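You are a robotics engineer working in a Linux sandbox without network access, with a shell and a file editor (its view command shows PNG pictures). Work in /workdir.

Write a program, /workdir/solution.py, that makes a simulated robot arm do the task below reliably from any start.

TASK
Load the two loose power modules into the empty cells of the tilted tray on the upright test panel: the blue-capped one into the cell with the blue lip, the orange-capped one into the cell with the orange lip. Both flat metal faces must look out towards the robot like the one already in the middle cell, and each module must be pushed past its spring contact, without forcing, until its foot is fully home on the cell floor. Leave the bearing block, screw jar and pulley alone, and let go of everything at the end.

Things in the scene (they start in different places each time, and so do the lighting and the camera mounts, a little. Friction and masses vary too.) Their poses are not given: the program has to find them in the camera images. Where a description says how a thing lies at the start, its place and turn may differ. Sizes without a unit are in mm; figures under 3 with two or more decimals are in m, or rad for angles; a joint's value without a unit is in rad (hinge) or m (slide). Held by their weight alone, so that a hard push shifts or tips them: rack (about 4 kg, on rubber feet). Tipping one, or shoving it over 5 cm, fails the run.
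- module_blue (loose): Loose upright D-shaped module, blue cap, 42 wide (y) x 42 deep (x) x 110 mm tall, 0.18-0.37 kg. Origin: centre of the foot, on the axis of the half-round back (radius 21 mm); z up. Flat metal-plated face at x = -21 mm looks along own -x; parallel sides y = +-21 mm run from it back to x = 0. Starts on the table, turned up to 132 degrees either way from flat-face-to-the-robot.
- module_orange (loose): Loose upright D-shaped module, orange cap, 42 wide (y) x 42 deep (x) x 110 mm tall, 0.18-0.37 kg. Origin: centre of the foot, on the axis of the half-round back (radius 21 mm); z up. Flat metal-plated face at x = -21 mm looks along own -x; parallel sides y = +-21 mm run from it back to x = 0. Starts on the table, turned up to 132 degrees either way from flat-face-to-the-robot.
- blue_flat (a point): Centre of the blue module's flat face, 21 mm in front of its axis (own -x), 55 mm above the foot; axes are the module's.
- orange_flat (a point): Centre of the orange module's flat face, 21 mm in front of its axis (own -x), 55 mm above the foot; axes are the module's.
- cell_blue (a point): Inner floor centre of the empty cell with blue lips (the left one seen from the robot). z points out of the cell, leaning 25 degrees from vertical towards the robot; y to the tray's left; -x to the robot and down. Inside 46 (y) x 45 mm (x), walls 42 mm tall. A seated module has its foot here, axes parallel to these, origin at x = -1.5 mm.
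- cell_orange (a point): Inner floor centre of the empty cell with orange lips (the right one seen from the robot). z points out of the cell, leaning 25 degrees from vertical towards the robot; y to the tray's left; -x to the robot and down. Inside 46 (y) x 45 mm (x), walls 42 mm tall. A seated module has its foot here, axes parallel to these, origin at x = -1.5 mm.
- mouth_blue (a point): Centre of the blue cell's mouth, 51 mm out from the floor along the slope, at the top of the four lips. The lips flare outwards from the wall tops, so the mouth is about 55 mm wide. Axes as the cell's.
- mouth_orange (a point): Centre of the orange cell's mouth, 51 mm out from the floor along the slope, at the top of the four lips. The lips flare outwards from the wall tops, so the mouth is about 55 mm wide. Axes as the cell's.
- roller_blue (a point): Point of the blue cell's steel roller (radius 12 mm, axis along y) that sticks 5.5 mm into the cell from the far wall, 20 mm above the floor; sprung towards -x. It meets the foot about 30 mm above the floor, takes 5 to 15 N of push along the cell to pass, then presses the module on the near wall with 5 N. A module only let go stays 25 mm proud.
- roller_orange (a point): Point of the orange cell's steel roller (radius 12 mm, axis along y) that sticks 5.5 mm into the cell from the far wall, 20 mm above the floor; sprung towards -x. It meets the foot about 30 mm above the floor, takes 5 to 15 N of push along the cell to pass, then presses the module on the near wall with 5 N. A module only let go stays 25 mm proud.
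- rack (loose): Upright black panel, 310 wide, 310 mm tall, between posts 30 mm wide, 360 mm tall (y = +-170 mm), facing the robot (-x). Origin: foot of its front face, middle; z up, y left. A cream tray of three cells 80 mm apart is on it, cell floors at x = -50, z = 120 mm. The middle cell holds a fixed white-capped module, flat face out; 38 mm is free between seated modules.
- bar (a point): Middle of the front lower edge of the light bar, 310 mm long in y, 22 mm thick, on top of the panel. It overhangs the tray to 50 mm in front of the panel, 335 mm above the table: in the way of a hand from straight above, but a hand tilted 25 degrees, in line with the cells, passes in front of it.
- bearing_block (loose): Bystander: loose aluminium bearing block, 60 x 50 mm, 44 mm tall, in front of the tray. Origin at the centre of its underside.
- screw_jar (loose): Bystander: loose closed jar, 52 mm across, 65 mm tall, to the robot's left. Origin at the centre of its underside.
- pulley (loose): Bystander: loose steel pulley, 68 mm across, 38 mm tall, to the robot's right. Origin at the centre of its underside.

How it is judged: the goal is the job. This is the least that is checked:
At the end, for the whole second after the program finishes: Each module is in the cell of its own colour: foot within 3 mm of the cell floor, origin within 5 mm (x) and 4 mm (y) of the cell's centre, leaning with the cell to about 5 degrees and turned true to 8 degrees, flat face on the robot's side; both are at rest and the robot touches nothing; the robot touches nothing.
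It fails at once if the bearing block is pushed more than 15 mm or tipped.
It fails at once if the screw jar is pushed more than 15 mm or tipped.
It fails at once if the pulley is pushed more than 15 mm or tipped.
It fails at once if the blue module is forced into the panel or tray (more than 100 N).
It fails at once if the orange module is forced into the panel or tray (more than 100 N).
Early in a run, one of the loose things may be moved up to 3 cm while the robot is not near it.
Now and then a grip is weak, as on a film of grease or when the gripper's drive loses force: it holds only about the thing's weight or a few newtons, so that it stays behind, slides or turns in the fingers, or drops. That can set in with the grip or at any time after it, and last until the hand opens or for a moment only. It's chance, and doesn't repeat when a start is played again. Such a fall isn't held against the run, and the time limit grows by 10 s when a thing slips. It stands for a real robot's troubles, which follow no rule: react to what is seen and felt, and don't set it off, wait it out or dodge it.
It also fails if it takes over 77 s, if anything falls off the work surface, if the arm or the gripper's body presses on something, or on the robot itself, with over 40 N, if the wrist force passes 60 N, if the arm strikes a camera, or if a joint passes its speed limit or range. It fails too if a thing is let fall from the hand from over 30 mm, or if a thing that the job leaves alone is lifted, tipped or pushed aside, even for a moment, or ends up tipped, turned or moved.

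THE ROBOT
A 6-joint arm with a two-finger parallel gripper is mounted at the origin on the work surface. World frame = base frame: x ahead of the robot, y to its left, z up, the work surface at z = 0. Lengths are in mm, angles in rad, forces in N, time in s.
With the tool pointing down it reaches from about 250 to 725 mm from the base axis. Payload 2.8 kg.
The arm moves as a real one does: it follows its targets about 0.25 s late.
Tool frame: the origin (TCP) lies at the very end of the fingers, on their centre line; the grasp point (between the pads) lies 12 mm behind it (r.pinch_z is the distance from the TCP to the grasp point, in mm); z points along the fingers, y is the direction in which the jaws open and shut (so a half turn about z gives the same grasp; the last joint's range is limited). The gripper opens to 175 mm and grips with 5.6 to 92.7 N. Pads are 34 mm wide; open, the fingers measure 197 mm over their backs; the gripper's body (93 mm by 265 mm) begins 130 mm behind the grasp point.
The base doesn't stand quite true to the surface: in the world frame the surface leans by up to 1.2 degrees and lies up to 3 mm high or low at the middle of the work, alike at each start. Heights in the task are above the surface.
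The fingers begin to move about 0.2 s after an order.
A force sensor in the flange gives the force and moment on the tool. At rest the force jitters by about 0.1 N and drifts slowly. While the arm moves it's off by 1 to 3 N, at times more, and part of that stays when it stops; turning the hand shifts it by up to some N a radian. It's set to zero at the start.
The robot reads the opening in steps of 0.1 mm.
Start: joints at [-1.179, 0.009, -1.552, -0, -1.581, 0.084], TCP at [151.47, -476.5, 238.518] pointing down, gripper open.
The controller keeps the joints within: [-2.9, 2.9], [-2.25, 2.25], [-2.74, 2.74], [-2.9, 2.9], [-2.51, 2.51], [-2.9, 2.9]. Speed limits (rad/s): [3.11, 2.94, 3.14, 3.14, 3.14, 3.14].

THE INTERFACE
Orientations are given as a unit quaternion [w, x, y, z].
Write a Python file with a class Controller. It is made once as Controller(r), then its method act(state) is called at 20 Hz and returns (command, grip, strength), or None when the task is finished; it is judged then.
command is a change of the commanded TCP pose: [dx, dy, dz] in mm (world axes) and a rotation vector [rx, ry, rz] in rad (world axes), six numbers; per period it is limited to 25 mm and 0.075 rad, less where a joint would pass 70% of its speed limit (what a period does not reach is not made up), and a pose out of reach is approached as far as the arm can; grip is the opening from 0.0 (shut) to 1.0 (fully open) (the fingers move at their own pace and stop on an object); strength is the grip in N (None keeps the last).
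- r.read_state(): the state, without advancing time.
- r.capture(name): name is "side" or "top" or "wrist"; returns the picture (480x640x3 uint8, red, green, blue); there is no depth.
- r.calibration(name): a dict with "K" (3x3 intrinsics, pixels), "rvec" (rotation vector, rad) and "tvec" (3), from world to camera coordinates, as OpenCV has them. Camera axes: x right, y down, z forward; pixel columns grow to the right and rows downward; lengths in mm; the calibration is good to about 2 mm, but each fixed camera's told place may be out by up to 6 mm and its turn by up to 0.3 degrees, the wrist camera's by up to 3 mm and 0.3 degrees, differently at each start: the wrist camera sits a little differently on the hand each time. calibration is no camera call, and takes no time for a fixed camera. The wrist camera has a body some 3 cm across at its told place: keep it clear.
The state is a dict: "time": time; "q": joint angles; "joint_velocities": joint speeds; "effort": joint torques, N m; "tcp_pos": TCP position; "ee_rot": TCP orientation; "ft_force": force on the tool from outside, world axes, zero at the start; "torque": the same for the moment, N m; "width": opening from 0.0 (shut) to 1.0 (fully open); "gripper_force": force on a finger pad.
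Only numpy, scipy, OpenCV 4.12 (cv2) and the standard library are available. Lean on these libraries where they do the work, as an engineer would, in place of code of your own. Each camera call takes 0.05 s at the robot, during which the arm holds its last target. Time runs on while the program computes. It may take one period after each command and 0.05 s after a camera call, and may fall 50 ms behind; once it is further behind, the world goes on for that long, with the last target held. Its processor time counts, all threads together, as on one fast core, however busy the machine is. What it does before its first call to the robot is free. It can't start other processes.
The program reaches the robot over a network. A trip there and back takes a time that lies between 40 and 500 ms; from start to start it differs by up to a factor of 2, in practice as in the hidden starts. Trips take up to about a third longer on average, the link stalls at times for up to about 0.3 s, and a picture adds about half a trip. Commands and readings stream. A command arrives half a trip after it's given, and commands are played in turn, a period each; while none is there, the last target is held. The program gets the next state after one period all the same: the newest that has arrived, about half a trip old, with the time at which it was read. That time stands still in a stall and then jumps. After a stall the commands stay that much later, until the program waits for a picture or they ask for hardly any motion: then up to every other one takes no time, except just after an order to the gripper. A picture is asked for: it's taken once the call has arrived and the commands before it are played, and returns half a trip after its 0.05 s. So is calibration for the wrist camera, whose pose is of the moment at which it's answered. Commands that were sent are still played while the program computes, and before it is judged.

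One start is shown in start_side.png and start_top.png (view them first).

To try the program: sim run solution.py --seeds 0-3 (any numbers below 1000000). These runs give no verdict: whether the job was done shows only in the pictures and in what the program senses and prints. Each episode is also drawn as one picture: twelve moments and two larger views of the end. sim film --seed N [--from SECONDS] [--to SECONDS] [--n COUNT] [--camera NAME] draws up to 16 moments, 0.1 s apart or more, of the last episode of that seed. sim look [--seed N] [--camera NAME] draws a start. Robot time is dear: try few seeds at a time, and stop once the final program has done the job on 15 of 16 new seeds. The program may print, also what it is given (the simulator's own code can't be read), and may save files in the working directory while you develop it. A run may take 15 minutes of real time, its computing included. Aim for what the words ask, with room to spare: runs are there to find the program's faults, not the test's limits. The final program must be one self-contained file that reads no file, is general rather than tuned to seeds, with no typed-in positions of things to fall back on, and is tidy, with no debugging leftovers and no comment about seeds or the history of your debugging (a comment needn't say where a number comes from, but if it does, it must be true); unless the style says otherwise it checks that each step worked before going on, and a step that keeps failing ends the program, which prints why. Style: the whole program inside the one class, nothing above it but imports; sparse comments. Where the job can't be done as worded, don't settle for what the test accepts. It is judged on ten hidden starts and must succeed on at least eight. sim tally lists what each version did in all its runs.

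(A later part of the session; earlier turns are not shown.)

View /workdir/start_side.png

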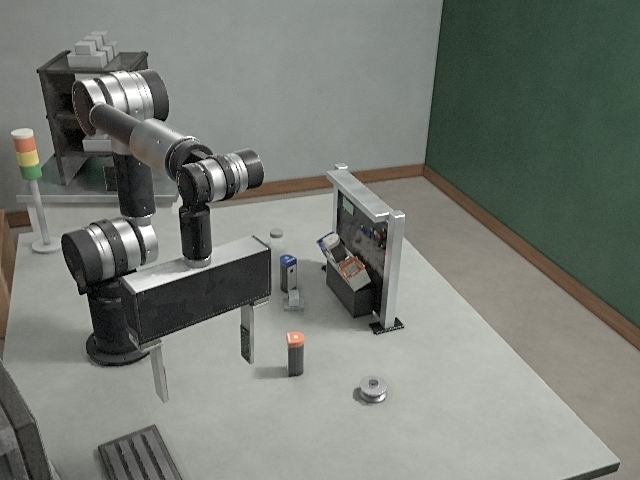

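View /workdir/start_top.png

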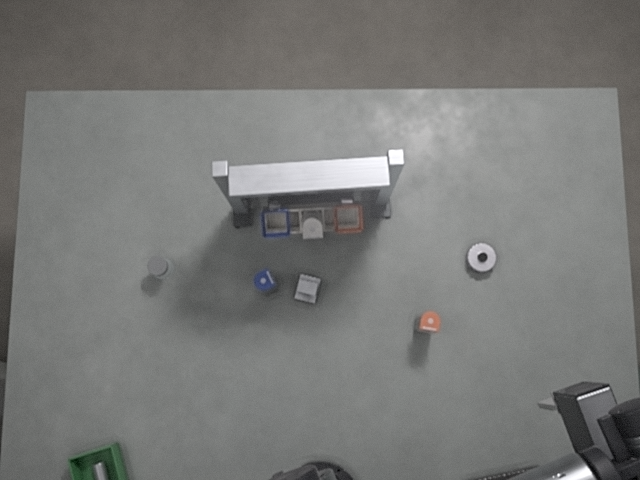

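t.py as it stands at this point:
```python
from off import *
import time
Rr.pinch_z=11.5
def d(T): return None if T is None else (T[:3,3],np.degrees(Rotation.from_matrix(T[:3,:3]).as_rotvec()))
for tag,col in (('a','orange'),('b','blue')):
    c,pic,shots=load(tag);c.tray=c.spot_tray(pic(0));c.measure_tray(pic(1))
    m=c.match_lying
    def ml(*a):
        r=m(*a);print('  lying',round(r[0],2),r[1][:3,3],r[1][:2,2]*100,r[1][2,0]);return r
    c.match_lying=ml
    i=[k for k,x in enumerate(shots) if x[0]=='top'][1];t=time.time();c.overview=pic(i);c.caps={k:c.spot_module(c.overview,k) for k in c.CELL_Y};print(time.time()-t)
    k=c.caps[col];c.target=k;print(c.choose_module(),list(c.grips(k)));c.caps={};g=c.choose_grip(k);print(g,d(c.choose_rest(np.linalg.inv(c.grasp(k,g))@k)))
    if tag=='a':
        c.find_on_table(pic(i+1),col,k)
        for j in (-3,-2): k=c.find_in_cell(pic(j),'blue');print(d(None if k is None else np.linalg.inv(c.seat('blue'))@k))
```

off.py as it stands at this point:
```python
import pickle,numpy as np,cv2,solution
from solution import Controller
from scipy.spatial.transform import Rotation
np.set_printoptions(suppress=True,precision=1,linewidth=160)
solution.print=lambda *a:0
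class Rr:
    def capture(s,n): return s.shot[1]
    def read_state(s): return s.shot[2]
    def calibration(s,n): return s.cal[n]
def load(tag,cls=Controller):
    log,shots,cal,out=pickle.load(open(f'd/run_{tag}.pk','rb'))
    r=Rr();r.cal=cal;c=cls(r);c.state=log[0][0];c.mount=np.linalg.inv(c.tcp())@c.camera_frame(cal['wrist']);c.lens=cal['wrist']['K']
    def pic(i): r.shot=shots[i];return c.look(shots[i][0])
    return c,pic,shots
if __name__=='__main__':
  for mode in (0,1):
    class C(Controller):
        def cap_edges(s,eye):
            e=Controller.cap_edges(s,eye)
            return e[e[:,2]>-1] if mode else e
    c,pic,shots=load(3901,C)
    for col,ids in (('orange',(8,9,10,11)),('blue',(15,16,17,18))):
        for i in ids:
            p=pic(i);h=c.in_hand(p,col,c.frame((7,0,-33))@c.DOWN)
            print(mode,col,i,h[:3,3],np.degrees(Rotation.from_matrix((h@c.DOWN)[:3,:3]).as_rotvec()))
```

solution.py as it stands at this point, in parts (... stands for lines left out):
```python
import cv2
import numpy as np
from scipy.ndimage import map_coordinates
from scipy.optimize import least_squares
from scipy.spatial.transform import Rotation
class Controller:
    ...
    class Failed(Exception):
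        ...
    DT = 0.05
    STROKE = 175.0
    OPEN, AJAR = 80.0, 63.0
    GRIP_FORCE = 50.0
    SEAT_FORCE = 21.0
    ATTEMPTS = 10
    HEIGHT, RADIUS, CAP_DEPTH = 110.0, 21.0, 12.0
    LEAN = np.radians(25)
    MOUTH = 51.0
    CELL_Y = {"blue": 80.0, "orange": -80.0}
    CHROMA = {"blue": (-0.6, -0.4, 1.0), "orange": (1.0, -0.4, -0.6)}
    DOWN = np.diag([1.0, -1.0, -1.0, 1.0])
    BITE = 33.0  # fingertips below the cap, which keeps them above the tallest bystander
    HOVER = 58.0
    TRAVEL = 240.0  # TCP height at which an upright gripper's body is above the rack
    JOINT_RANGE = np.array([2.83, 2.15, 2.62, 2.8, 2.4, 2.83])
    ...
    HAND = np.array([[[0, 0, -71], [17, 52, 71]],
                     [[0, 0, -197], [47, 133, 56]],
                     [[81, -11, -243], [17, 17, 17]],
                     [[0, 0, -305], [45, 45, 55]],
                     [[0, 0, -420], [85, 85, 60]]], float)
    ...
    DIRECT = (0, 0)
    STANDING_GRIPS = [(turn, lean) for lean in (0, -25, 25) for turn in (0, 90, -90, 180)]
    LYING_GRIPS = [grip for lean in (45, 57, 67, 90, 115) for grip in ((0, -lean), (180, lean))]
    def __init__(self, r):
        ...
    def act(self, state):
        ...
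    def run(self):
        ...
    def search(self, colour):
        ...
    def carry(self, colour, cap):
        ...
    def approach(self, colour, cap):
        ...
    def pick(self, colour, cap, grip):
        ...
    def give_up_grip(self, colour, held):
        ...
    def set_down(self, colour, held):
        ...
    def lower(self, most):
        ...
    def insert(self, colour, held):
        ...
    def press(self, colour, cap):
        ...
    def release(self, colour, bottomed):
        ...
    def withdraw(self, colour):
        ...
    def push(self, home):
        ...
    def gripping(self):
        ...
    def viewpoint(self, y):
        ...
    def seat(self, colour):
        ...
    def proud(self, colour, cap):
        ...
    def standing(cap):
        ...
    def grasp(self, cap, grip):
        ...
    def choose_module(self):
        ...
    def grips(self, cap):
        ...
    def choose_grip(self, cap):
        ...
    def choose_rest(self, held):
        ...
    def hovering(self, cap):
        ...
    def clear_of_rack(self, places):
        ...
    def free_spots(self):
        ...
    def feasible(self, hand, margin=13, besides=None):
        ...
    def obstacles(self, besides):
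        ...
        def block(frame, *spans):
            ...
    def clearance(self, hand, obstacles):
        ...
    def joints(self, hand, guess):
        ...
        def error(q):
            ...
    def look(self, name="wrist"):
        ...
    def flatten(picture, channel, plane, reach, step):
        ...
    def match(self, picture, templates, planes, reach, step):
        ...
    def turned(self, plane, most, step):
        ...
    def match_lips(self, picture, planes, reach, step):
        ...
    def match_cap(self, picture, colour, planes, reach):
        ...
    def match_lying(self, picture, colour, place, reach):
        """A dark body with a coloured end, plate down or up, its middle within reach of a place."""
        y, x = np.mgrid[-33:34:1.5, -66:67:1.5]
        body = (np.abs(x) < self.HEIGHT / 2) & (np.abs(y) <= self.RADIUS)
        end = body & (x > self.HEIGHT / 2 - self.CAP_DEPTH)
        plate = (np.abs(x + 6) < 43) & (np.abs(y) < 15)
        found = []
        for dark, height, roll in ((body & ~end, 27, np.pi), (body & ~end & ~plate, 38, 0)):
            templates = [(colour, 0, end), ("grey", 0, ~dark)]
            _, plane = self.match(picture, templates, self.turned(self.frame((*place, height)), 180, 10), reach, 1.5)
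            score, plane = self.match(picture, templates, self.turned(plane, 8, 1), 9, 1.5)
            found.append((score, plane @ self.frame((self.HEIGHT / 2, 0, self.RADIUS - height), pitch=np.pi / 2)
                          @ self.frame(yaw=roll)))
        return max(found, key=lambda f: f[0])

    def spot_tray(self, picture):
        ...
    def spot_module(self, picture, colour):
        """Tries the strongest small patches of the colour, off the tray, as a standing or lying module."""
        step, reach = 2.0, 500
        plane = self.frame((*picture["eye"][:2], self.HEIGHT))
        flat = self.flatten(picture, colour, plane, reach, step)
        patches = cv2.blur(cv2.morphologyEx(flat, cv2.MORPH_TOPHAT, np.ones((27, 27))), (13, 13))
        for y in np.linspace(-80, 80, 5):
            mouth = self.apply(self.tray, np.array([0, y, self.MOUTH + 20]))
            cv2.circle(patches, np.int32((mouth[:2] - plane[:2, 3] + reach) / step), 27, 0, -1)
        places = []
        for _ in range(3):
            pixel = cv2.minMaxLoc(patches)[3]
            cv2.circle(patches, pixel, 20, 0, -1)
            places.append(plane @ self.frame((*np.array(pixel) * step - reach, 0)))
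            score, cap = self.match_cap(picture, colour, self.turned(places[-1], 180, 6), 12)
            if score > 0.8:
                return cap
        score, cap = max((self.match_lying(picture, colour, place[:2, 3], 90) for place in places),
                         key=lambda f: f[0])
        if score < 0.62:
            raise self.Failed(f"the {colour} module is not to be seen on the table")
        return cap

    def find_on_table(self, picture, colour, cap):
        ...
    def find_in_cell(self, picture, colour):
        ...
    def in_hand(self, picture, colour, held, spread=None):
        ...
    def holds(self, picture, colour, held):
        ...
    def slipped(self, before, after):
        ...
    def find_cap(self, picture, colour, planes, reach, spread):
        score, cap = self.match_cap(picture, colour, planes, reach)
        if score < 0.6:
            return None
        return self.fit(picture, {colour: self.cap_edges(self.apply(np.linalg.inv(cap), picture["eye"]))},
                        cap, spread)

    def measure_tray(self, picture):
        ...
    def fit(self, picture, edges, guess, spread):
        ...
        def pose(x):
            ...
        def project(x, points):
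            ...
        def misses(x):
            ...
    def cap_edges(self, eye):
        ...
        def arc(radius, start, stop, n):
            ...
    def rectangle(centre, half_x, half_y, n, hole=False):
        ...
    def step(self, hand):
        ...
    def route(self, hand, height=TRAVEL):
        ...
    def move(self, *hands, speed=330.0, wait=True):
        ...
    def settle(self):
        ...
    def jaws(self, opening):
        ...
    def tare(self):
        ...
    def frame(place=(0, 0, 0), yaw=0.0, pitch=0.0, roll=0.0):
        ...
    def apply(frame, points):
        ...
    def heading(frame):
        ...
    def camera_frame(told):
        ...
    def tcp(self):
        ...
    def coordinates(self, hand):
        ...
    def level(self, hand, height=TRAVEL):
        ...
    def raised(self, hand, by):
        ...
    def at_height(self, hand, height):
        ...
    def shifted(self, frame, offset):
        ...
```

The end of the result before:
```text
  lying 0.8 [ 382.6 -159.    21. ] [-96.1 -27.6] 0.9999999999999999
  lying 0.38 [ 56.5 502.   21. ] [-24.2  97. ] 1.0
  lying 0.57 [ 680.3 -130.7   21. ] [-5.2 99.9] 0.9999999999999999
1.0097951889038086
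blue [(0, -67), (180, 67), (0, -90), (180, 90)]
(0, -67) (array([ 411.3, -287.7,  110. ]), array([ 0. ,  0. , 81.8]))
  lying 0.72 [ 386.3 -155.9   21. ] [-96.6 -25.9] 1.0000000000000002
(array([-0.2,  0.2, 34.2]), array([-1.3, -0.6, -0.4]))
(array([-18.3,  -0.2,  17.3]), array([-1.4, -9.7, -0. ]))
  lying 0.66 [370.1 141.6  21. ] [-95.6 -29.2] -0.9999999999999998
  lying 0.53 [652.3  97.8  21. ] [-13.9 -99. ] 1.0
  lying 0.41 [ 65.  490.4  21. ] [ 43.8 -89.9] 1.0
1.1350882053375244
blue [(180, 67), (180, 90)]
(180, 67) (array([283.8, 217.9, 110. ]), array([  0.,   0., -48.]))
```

```bash
cd /workdir; cat >> t.py <<'E'
pl=c.frame((*(k@[0,0,-55,1])[:2],38),np.arctan2(k[1,2],k[0,2]))
f=c.flatten(c.overview,'grey',pl,80,.2);cv2.imwrite('m.png',np.hstack([f,c.flatten(c.overview,'blue',pl,80,.2)*2+100]))
E
python3 t.py >/dev/null
```

View /workdir/m.png

```text
[ WARN:0@4.325] global loadsave.cpp:1063 imwrite_ Unsupported depth image for selected encoder is fallbacked to CV_8U.
```

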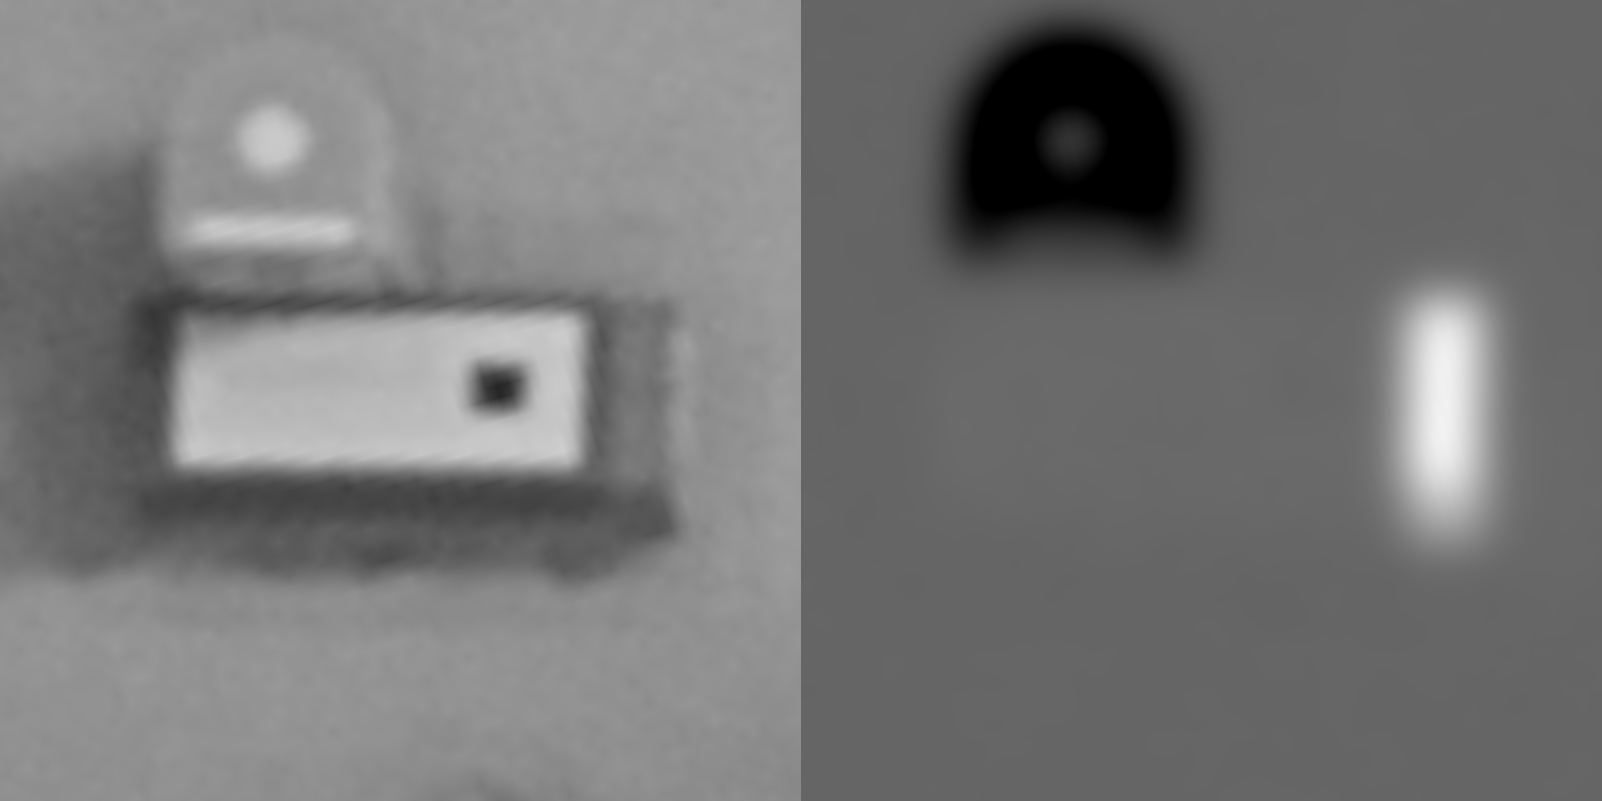

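```bash
cd /workdir; python3 - <<'E'
s=open('solution.py').read()
s=s.replace('''        plate = (np.abs(x + 6) < 43) & (np.abs(y) < 15)
''','''        plate = (np.abs(x + 4) < 41) & (np.abs(y) < 16)
        dark = 0.5 * end - body
''').replace("for dark, height, roll in ((body & ~end, 27, np.pi), (body & ~end & ~plate, 38, 0)):","for grey, height, roll in ((dark, 27, np.pi), (dark + 1.5 * plate, 38, 0)):").replace('("grey", 0, ~dark)','("grey", 0, grey)')
s=s.replace('''        places = []
        for _ in range(3):
            pixel = cv2.minMaxLoc(patches)[3]
''','''        places, strongest = [], patches.max()
        while len(places) < 3 and patches.max() >= 0.4 * strongest:
            pixel = cv2.minMaxLoc(patches)[3]
''').replace("if score < 0.62:","if score < 0.6:")
open('solution.py','w').write(s)
E
python3 t.py; (cat solution.py devtail.py; echo "MODE=['drop']"; cat inject.py) > dev.py; sim run dev.py --seeds 6,10;(cat solution.py devtail.py; echo "MODE=['proud']"; cat inject.py) > dev.py; sim run dev.py --seeds 11
```

```text
  lying 0.76 [ 382.9 -159.9   21. ] [-95.6 -29.2] 0.9999999999999998
  lying 0.36 [ 56.5 502.   21. ] [-24.2  97. ] 1.0
0.8511724472045898
blue [(0, -45), (180, 45), (0, -57), (180, 57), (0, -67), (180, 67), (0, -90), (180, 90)]
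(0, -45) (array([ 411.3, -287.7,  110. ]), array([ 0. ,  0. , 81.8]))
  lying 0.69 [ 386.7 -157.5   21. ] [-96.1 -27.6] 0.9999999999999999
(array([-0.2,  0.2, 34.2]), array([-1.3, -0.6, -0.4]))
(array([-18.3,  -0.2,  17.3]), array([-1.4, -9.7, -0. ]))
  lying 0.81 [370.1 141.6  21. ] [-95.6 -29.2] -0.9999999999999998
0.43842053413391113
blue [(180, 67), (180, 90)]
(180, 67) (array([283.8, 217.9, 110. ]), array([  0.,   0., -48.]))
seed 6: ran (69.25 s, 1.39 s of it while the program computed)
  peaks (forces smoothed over 0.04 s; joint_speed as a share of its limit): {'wrist_N': 34.19, 'joint_speed': 0.36}
  printed:
      3.1 tray [631.   -9.8 122.3][ -2.9 -25.    0. ] [0.5 1.9 2.3]
      6.5 pick blue [ 435.1 -201.8  112. ][-42.7   0.1  -0. ] (0, 0)
      9.2   held [  6.7   0.  -32.4][ 0.4  0.3 -0.2] shift [ 0.1  0.  -0.3] across 0.06
     12.1 INJECT drop
     13.3 The blue module has slipped or does not enter its cell.
     13.3 The blue module is lost; looking for it.
     17.1 spot [403.8  35.5  21. ]('lying', -162)
     17.1 spot [432.  199.4 110. ][96.  0.  0.]
     22.6 pick blue [388.7  33.2  21. ]('lying', -162) (180, 67)
     25.0 rest [346.3 -54.6 110. ][-82.9   0.    0. ]
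     34.9 pick blue [352.4 -88.8 111.2][-82.9  -0.   -0. ] (0, 0)
     37.9   held [  6.6   0.  -33.4][-0.   0.6 -0. ] shift [ 0.1 -0.  -0.5] across 0.04
     40.9   held [  6.7  -0.1 -33.9][-0.1  1.1  0.2] shift [ 0.3 -0.1 -1. ] across 0.11
     40.9 tray [630.5  -9.9 122.1][ -3. -25.   0.] [-0.5 -0.1 -0. ]
     42.3   held [  6.7  -0.1 -33.8][-0.1  0.9  0.1] shift [ 0.3 -0.2 -0.9] across 0.12
     47.5 push True end [-0.4  0.1 -3.7] maxF [ 8.9  1.  31.8] before floor [5.5 0.9 5.1] dur 5.15
     48.2   cell [-0.8  0.1 -1.2][-0.3 -1.3  1.5]
     53.8 pick orange [435.2 201.7 108.1][97.   0.1  0. ] (0, 0)
     56.5   held [  7.1   0.1 -33.1][ 0.1 -0.3  0.2] shift [-0.1  0.   0.4] across 0.02
     59.8   held [  7.9  -0.  -35.3][-0.1  1.1  0.4] shift [ 0.6 -0.1 -1.8] across 0.01
     59.8 tray [630.9 -10.7 122.4][ -3. -25.   0.] [ 0.5 -0.8  0.1]
     61.1   held [  7.9   0.  -35.3][0.  0.6 0.4] shift [ 0.6 -0.1 -1.8] across 0.02
     66.0 push True end [ 0.2 -0.2 -2.1] maxF [ 6.5  1.8 32.4] before floor [1.7 0.7 4. ] dur 4.7
     66.4   cell [-0.   0.8  0.6][-0.2 -1.1  1. ]
     67.9 Both modules are seated.
     67.9 saved 18388
seed 10: stopped at 77.00 s: out of time (77.0 s, 2.08 s of it while the program computed)
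  peaks (forces smoothed over 0.04 s; joint_speed as a share of its limit): {'wrist_N': 34.55, 'joint_speed': 0.62}
  printed:
      2.9 tray [630.  -65.4 119. ][ -8.1 -25.    0. ] [-2.9  2.5  0.3]
      6.7 pick orange [ 410.5 -243.4  110.6][-44.4   0.1  -0. ] (0, 0)
      9.5   held [  6.6  -3.1 -31.7][ 0.2  0.6 -0.4] shift [-0.  -0.  -0.1] across 0.06
     12.0 INJECT drop
     13.1 The orange module has slipped or does not enter its cell.
     13.1 The orange module is lost; looking for it.
     16.2 spot [ 343. -174.   21.]('lying', -169)
     16.2 spot [420.7 300.9 110. ][96.  0.  0.]
     21.4 pick orange [ 348.6 -180.9   21. ]('lying', -175) (0, -90)
     23.8 rest [ 396.8 -245.1   21. ]('lying', 92)
     37.6 pick orange [ 392.6 -248.3   21. ]('lying', 100) (0, -45)
     40.0 rest [ 398.6 -300.   110. ][71.9  0.   0. ]
     54.9 pick orange [ 393.6 -299.7  110.6][72.2  0.1 -0. ] (0, 0)
     57.7   held [  7.2  -3.  -32.2][ 0.1 -0.1 -0.1] shift [-0. -0.  0.] across 0.00
     60.8   held [  7.2  -2.9 -32.6][ 0.3  0.1 -0.2] shift [ 0.1  0.  -0.4] across 0.10
     60.8 tray [630.3 -66.3 118.5][ -8.1 -25.    0. ] [ 0.1 -0.8 -0.6]
     62.2   held [  7.2  -2.9 -32.6][ 0.3 -0.1 -0.1] shift [ 0.   0.  -0.3] across 0.10
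     66.9 push True end [ 0.2 -0.2 -1.5] maxF [ 4.1  1.9 33.6] before floor [1.9 0.8 3.6] dur 4.6000000000000005
     67.3   cell [-0.9  0.  -0.6][-0.  -0.6 -0.3]
     72.8 pick blue [417.6 297.6 105.1][97.   0.1 -0. ] (0, 0)
     75.7   held [  6.8  -2.9 -31.7][ 0.1 -0.3  0. ] shift [-0.1  0.   0.4] across 0.01
     76.0 saved 24819
seed 6 drawn, picture: /workdir/pics/film_17_6.png
seed 10 drawn, picture: /workdir/pics/film_17_10.png
2 run
seed 11: ran (74.66 s, 0.68 s of it while the program computed)
  peaks (forces smoothed over 0.04 s; joint_speed as a share of its limit): {'wrist_N': 32.63, 'joint_speed': 0.34}
  printed:
      3.0 tray [637.1 -25.7 118.6][-11. -25.   0.] [ 2.2  0.1 -2.6]
      7.3 pick blue [ 439.7 -192.7  109.9][-106.2    0.     0. ] (0, 0)
     10.1   held [  6.2   0.5 -31.2][-0.   0.3  0.1] shift [ 0.  -0.  -0.1] across 0.01
     13.4   held [  6.7   0.4 -32.9][-0.1  1.5  0.1] shift [ 0.6 -0.2 -1.9] across 0.11
     13.4 tray [636.  -25.5 119.2][-11. -25.  -0.] [-0.7 -0.   1.1]
     14.7   held [  6.8   0.3 -33.2][-0.2  1.2  0.1] shift [ 0.7 -0.2 -2.1] across 0.10
     20.2 push True end [-0.9 -0.2 -5. ] maxF [ 8.9  1.2 30.7] before floor [5.4 1.2 5.5] dur 5.4
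     20.7   cell [-1.4  0.4 -4.1][-0.2  0.8  0.4]
     25.2 pick orange [518.  206.6 104.9][-4.3  0.1 -0.1] (0, 0)
     27.9   held [  6.7   0.4 -32.8][ 0.2 -0.3 -0.1] shift [-0.   0.   0.1] across 0.02
     30.8   held [  7.1   0.3 -33.8][-0.1  0.6 -0.1] shift [ 0.3 -0.1 -0.9] across 0.06
     30.8 tray [636.6 -26.4 119.6][-11. -25.   0.] [ 0.9 -0.7  0. ]
     32.2   held [  7.2   0.3 -34.1][-0.   0.5 -0.1] shift [ 0.5 -0.1 -1.2] across 0.06
     32.2 INJECT proud
     34.2   cell [ 0.6  0.  36. ][-0.  -0.6 -0.1]
     34.7   cell [-21.1  -0.2  20.6][  0.3 -11.5  -0.9]
     36.1 The orange module is not home; pressing it in.
     48.9 push False end [ 3.6  0.2 23.2] maxF [ 2.5  1.3 15.9] before floor [ 0.9  1.  14.5] dur 11.4
     50.2   cell [-17.4  -0.3  19. ][ 0.1 -9.3 -0.3]
     51.6 The orange module is not home; pressing it in.
     64.4 push False end [13.6  0.4  0.6] maxF [11.8  2.  21.1] before floor [11.6  0.9 15.6] dur 11.4
     65.7   cell [-0.5  0.4 -1.1][-0.2 -0.3 -0.5]
     67.2 The orange module is not home; pressing it in.
     70.7 push True end [ 0.5 -0.2 -1. ] maxF [ 3.9  0.7 30.2] before floor [0.7 0.7 0.8] dur 2.0
     71.9   cell [-0.4  0.5 -0.8][-0.3 -0.7  0. ]
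     73.3 Both modules are seated.
     73.3 saved 19443
seed 11 drawn, picture: /workdir/pics/film_18_11.png
1 run
[ WARN:0@3.431] global loadsave.cpp:1063 imwrite_ Unsupported depth image for selected encoder is fallbacked to CV_8U.
```

```bash
cd /workdir; cat > t2.py <<'E'
from off import *
import sys
c,pic,shots=load(sys.argv[1]);c.tray=c.spot_tray(pic(0));c.measure_tray(pic(1))
log=pickle.load(open(f'd/run_{sys.argv[1]}.pk','rb'))[0];S=np.linalg.inv(c.seat(sys.argv[2]));z=None
for a,b in zip(sys.argv[3::2],sys.argv[4::2]):
  z=None
  for st,_,T,o in log[::4]:
    if float(a)<st['time']<float(b):
        z=st['ft_force'] if z is None else z
        print(f"{st['time']:.1f}",c.apply(S,st['tcp_pos']),c.apply(S,T[:3,3]),S[:3,:3]@(st['ft_force']-z),round(st['width']*175,1))
E
python3 t2.py 19443 orange 37.4 43 53 64.4; sim film --seed 11 --from 36 --to 66 --n 12 --camera side
```

```text
37.5 [-0.1 -0.8 34.6] [ 0.2 -0.8 32.7] [0. 0. 0.] 0.4
37.7 [ 0.3 -0.9 33.6] [ 0.2 -0.8 30.5] [-0.  -0.5  0. ] 0.4
37.9 [ 0.7 -0.8 32.7] [ 0.2 -0.8 26.1] [-0.1 -0.7  0.2] 0.4
38.1 [ 2.1 -0.7 30.3] [ 0.2 -0.8 21.7] [ 0.2 -0.6  0.7] 0.4
38.3 [ 2.  -0.8 26.3] [ 0.2 -0.8 23.6] [-0.9 -0.8 14.5] 0.4
38.5 [ 3.7 -0.6 24.3] [ 0.2 -0.8 21.6] [ 2.3 -1.  14.4] 0.4
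38.7 [ 3.7 -0.6 24.3] [ 0.2 -0.8 21. ] [ 2.4 -0.8 13.8] 0.4
38.9 [ 3.9 -0.6 24.3] [ 0.2 -0.8 21.6] [ 1.9 -1.1 15.6] 0.4
39.1 [ 3.9 -0.6 24.3] [ 0.2 -0.8 21.6] [ 1.8 -0.8 15.5] 0.4
39.3 [ 3.9 -0.6 24.3] [ 0.2 -0.8 21.6] [ 1.9 -0.9 15.7] 0.4
39.4 [ 3.9 -0.5 24.3] [ 0.2 -0.8 21.6] [ 1.7 -0.7 15.7] 0.4
39.7 [ 3.9 -0.6 24.3] [ 0.2 -0.8 21.6] [ 1.6 -0.6 15.5] 0.4
39.9 [ 3.9 -0.6 24.3] [ 0.2 -0.8 21.6] [ 1.7 -0.8 15.7] 0.4
40.1 [ 3.9 -0.6 24.3] [ 0.2 -0.8 21.6] [ 1.6 -0.8 15.7] 0.4
40.3 [ 3.9 -0.6 24.3] [ 0.2 -0.8 21.6] [ 1.6 -1.  15.8] 0.4
40.5 [ 3.9 -0.6 24.3] [ 0.2 -0.8 21.6] [ 1.8 -0.7 15.7] 0.4
40.7 [ 3.9 -0.6 24.3] [ 0.2 -0.8 21.6] [ 1.8 -0.7 15.8] 0.4
40.9 [ 3.9 -0.6 24.3] [ 0.2 -0.8 21.6] [ 1.6 -0.8 15.8] 0.4
41.1 [ 3.9 -0.6 24.3] [ 0.2 -0.8 21.6] [ 1.8 -0.9 15.7] 0.4
41.3 [ 3.9 -0.6 24.3] [ 0.2 -0.8 21.6] [ 1.9 -0.7 15.7] 0.4
41.5 [ 3.9 -0.6 24.3] [ 0.2 -0.8 21.6] [ 1.6 -0.9 15.7] 0.4
41.7 [ 3.9 -0.6 24.3] [ 0.2 -0.8 21.6] [ 1.7 -0.8 15.7] 0.4
41.9 [ 3.9 -0.5 24.3] [ 0.2 -0.8 21.6] [ 1.7 -1.  15.5] 0.4
42.1 [ 3.9 -0.6 24.3] [ 0.2 -0.8 21.6] [ 1.7 -0.7 15.8] 0.4
42.3 [ 3.9 -0.6 24.3] [ 0.2 -0.8 21.6] [ 1.9 -0.9 15.4] 0.4
42.5 [ 3.9 -0.5 24.3] [ 0.2 -0.8 21.6] [ 1.9 -0.7 15.6] 0.4
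42.7 [ 3.9 -0.6 24.3] [ 0.2 -0.8 21.6] [ 1.9 -1.  15.8] 0.4
42.9 [ 3.9 -0.5 24.3] [ 0.2 -0.8 21.6] [ 1.7 -0.9 15.6] 0.4
53.0 [ 0.2 -0.9 32.4] [ 0.2 -0.8 31.1] [0. 0. 0.] 0.4
53.2 [ 0.3 -0.9 31.7] [ 0.2 -0.8 27.8] [ 0.1 -0.2 -0.2] 0.4
53.4 [ 1.  -0.8 30.6] [ 0.2 -0.8 23.4] [-0.4 -0.6  0.4] 0.4
53.6 [ 2.  -0.7 28.9] [ 0.2 -0.8 19. ] [-0.  -0.2  0.3] 0.4
53.8 [ 2.  -0.7 24.1] [ 0.2 -0.8 14.6] [0.4 0.2 8.8] 0.4
54.0 [ 2.7 -0.7 22.9] [ 0.2 -0.8 13.1] [1.3 0.1 9.6] 0.4
54.2 [ 4.1 -0.5 20. ] [ 0.2 -0.8 12.2] [ 4.1 -0.2 10.8] 0.4
54.4 [ 4.6 -0.4 16.7] [ 0.2 -0.8  7.8] [5.6 0.3 8.7] 0.4
54.6 [ 5.4 -0.3 14.9] [ 0.3 -0.8  5.8] [ 6.7 -0.6 10. ] 0.4
54.8 [ 6.2 -0.2 11.8] [ 0.5 -0.8  4.2] [ 8.5 -0.1 10.9] 0.4
55.0 [ 6.9 -0.2  9.2] [ 0.7 -0.8  2.4] [ 8.9 -0.4 10.8] 0.4
55.2 [ 7.3 -0.1  7.1] [ 1.  -0.8  1.4] [ 9.5  0.2 10.3] 0.4
55.4 [ 7.7 -0.1  5.6] [ 1.2 -0.8  0.4] [ 9.8 -0.5 10.7] 0.4
55.6 [ 7.9 -0.1  4.4] [ 1.5 -0.8 -0.6] [10.4 -0.4 10.4] 0.4
55.8 [ 8.7 -0.1  3.6] [ 1.8 -0.8  0.9] [11.6 -0.1 17.3] 0.4
56.0 [ 9.  -0.1  3.5] [ 2.2 -0.8  0.8] [11.6 -0.1 19.3] 0.4
56.2 [ 9.  -0.1  3.5] [ 2.5 -0.8  0.8] [11.2 -0.2 17.3] 0.4
56.4 [ 9.2 -0.1  3.5] [ 2.8 -0.8  0.8] [10.5 -0.6 17.5] 0.4
56.6 [ 9.5 -0.   3.4] [ 3.1 -0.8  0.7] [10.3 -0.7 17.4] 0.4
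56.8 [ 9.8 -0.1  3.3] [ 3.4 -0.8  0.6] [ 9.9  0.3 17.8] 0.4
57.0 [10.  -0.1  3.2] [ 3.6 -0.8  0.5] [ 9.3  0.3 17.9] 0.4
57.2 [10.3 -0.1  3.1] [ 3.9 -0.8  0.4] [ 9.1  0.1 18.3] 0.4
57.4 [10.5 -0.1  3. ] [ 4.1 -0.8  0.3] [ 8.8  0.5 18.6] 0.4
57.6 [10.7 -0.1  2.9] [ 4.3 -0.8  0.2] [ 8.7  0.4 18.7] 0.4
57.8 [10.9 -0.1  2.9] [ 4.5 -0.8  0.2] [ 8.4  0.6 19.1] 0.4
58.0 [11.1 -0.2  2.8] [ 4.7 -0.8  0.1] [ 8.3  0.8 19.1] 0.4
58.2 [11.3 -0.1  2.8] [ 4.9 -0.8  0.1] [ 7.9  1.  19.7] 0.4
58.4 [11.4 -0.2  2.7] [ 5.1 -0.8 -0. ] [ 8.2  1.1 19.5] 0.4
58.6 [11.5 -0.2  2.6] [ 5.3 -0.8 -0.1] [ 8.2  0.8 19.8] 0.4
58.8 [11.7 -0.2  2.6] [ 5.4 -0.8 -0.1] [ 7.9  0.9 19.7] 0.4
59.0 [11.9 -0.2  2.5] [ 5.6 -0.8 -0.2] [ 7.6  1.  20. ] 0.4
59.2 [12.  -0.2  2.5] [ 5.8 -0.8 -0.2] [ 7.6  0.8 20.3] 0.4
59.4 [12.2 -0.2  2.4] [ 5.9 -0.8 -0.3] [ 7.3  0.8 20.3] 0.4
59.6 [12.3 -0.2  2.3] [ 6.1 -0.8 -0.4] [ 7.3  0.8 20.2] 0.4
59.8 [12.4 -0.2  2.3] [ 6.2 -0.8 -0.4] [ 7.8  1.  20.1] 0.4
60.0 [12.6 -0.2  2.2] [ 6.4 -0.8 -0.5] [ 7.1  1.  20.7] 0.4
60.2 [12.7 -0.2  2.2] [ 6.5 -0.8 -0.5] [ 7.1  1.2 20.7] 0.4
60.4 [12.8 -0.2  2.1] [ 6.6 -0.8 -0.6] [ 7.2  1.1 20.2] 0.4
60.6 [13.  -0.2  2.1] [ 6.8 -0.8 -0.6] [ 7.2  1.2 20.8] 0.4
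60.8 [13.1 -0.2  2. ] [ 6.9 -0.8 -0.7] [ 7.4  1.1 20.9] 0.4
61.0 [13.2 -0.3  2. ] [ 7.1 -0.8 -0.7] [ 7.3  1.4 20.8] 0.4
61.2 [13.3 -0.3  1.9] [ 7.2 -0.8 -0.8] [ 7.2  1.2 20.7] 0.4
61.4 [13.5 -0.3  1.9] [ 7.4 -0.8 -0.8] [ 7.5  1.4 20.4] 0.4
61.6 [13.6 -0.3  1.8] [ 7.5 -0.8 -0.9] [ 7.3  1.4 20.6] 0.4
61.8 [13.7 -0.3  1.8] [ 7.7 -0.8 -0.9] [ 7.3  1.5 20.7] 0.4
62.0 [13.9 -0.3  1.7] [ 7.8 -0.8 -1. ] [ 7.4  1.5 20.7] 0.4
62.2 [14.  -0.3  1.7] [ 8.  -0.8 -1. ] [ 7.4  1.5 20.8] 0.4
62.4 [14.1 -0.3  1.6] [ 8.1 -0.8 -1.1] [ 7.3  1.6 20.7] 0.4
62.6 [14.3 -0.3  1.6] [ 8.3 -0.8 -1.1] [ 7.4  1.8 20.2] 0.4
62.8 [14.4 -0.3  1.5] [ 8.4 -0.8 -1.2] [ 7.5  1.7 20.4] 0.4
63.0 [14.5 -0.3  1.4] [ 8.6 -0.8 -1.3] [ 7.5  1.6 19.9] 0.4
63.2 [14.7 -0.3  1.4] [ 8.6 -0.8  1.4] [ 7.6  1.8 19.8] 0.4
63.4 [14.4 -0.4  1.5] [ 8.6 -0.8  1.4] [ 7.   1.6 16.6] 0.4
63.6 [14.  -0.4  1.7] [ 8.6 -0.8  1.4] [ 7.2  1.9 14.8] 0.4
63.8 [13.8 -0.4  1.7] [ 8.6 -0.8  1.4] [ 7.5  1.9 14.5] 0.4
64.0 [13.8 -0.4  1.7] [ 8.6 -0.8  1.4] [ 7.3  1.8 14.2] 0.4
64.2 [13.8 -0.4  1.7] [ 8.6 -0.8  1.4] [ 7.5  1.7 14.4] 0.4
picture: /workdir/pics/part_1_11.png
```

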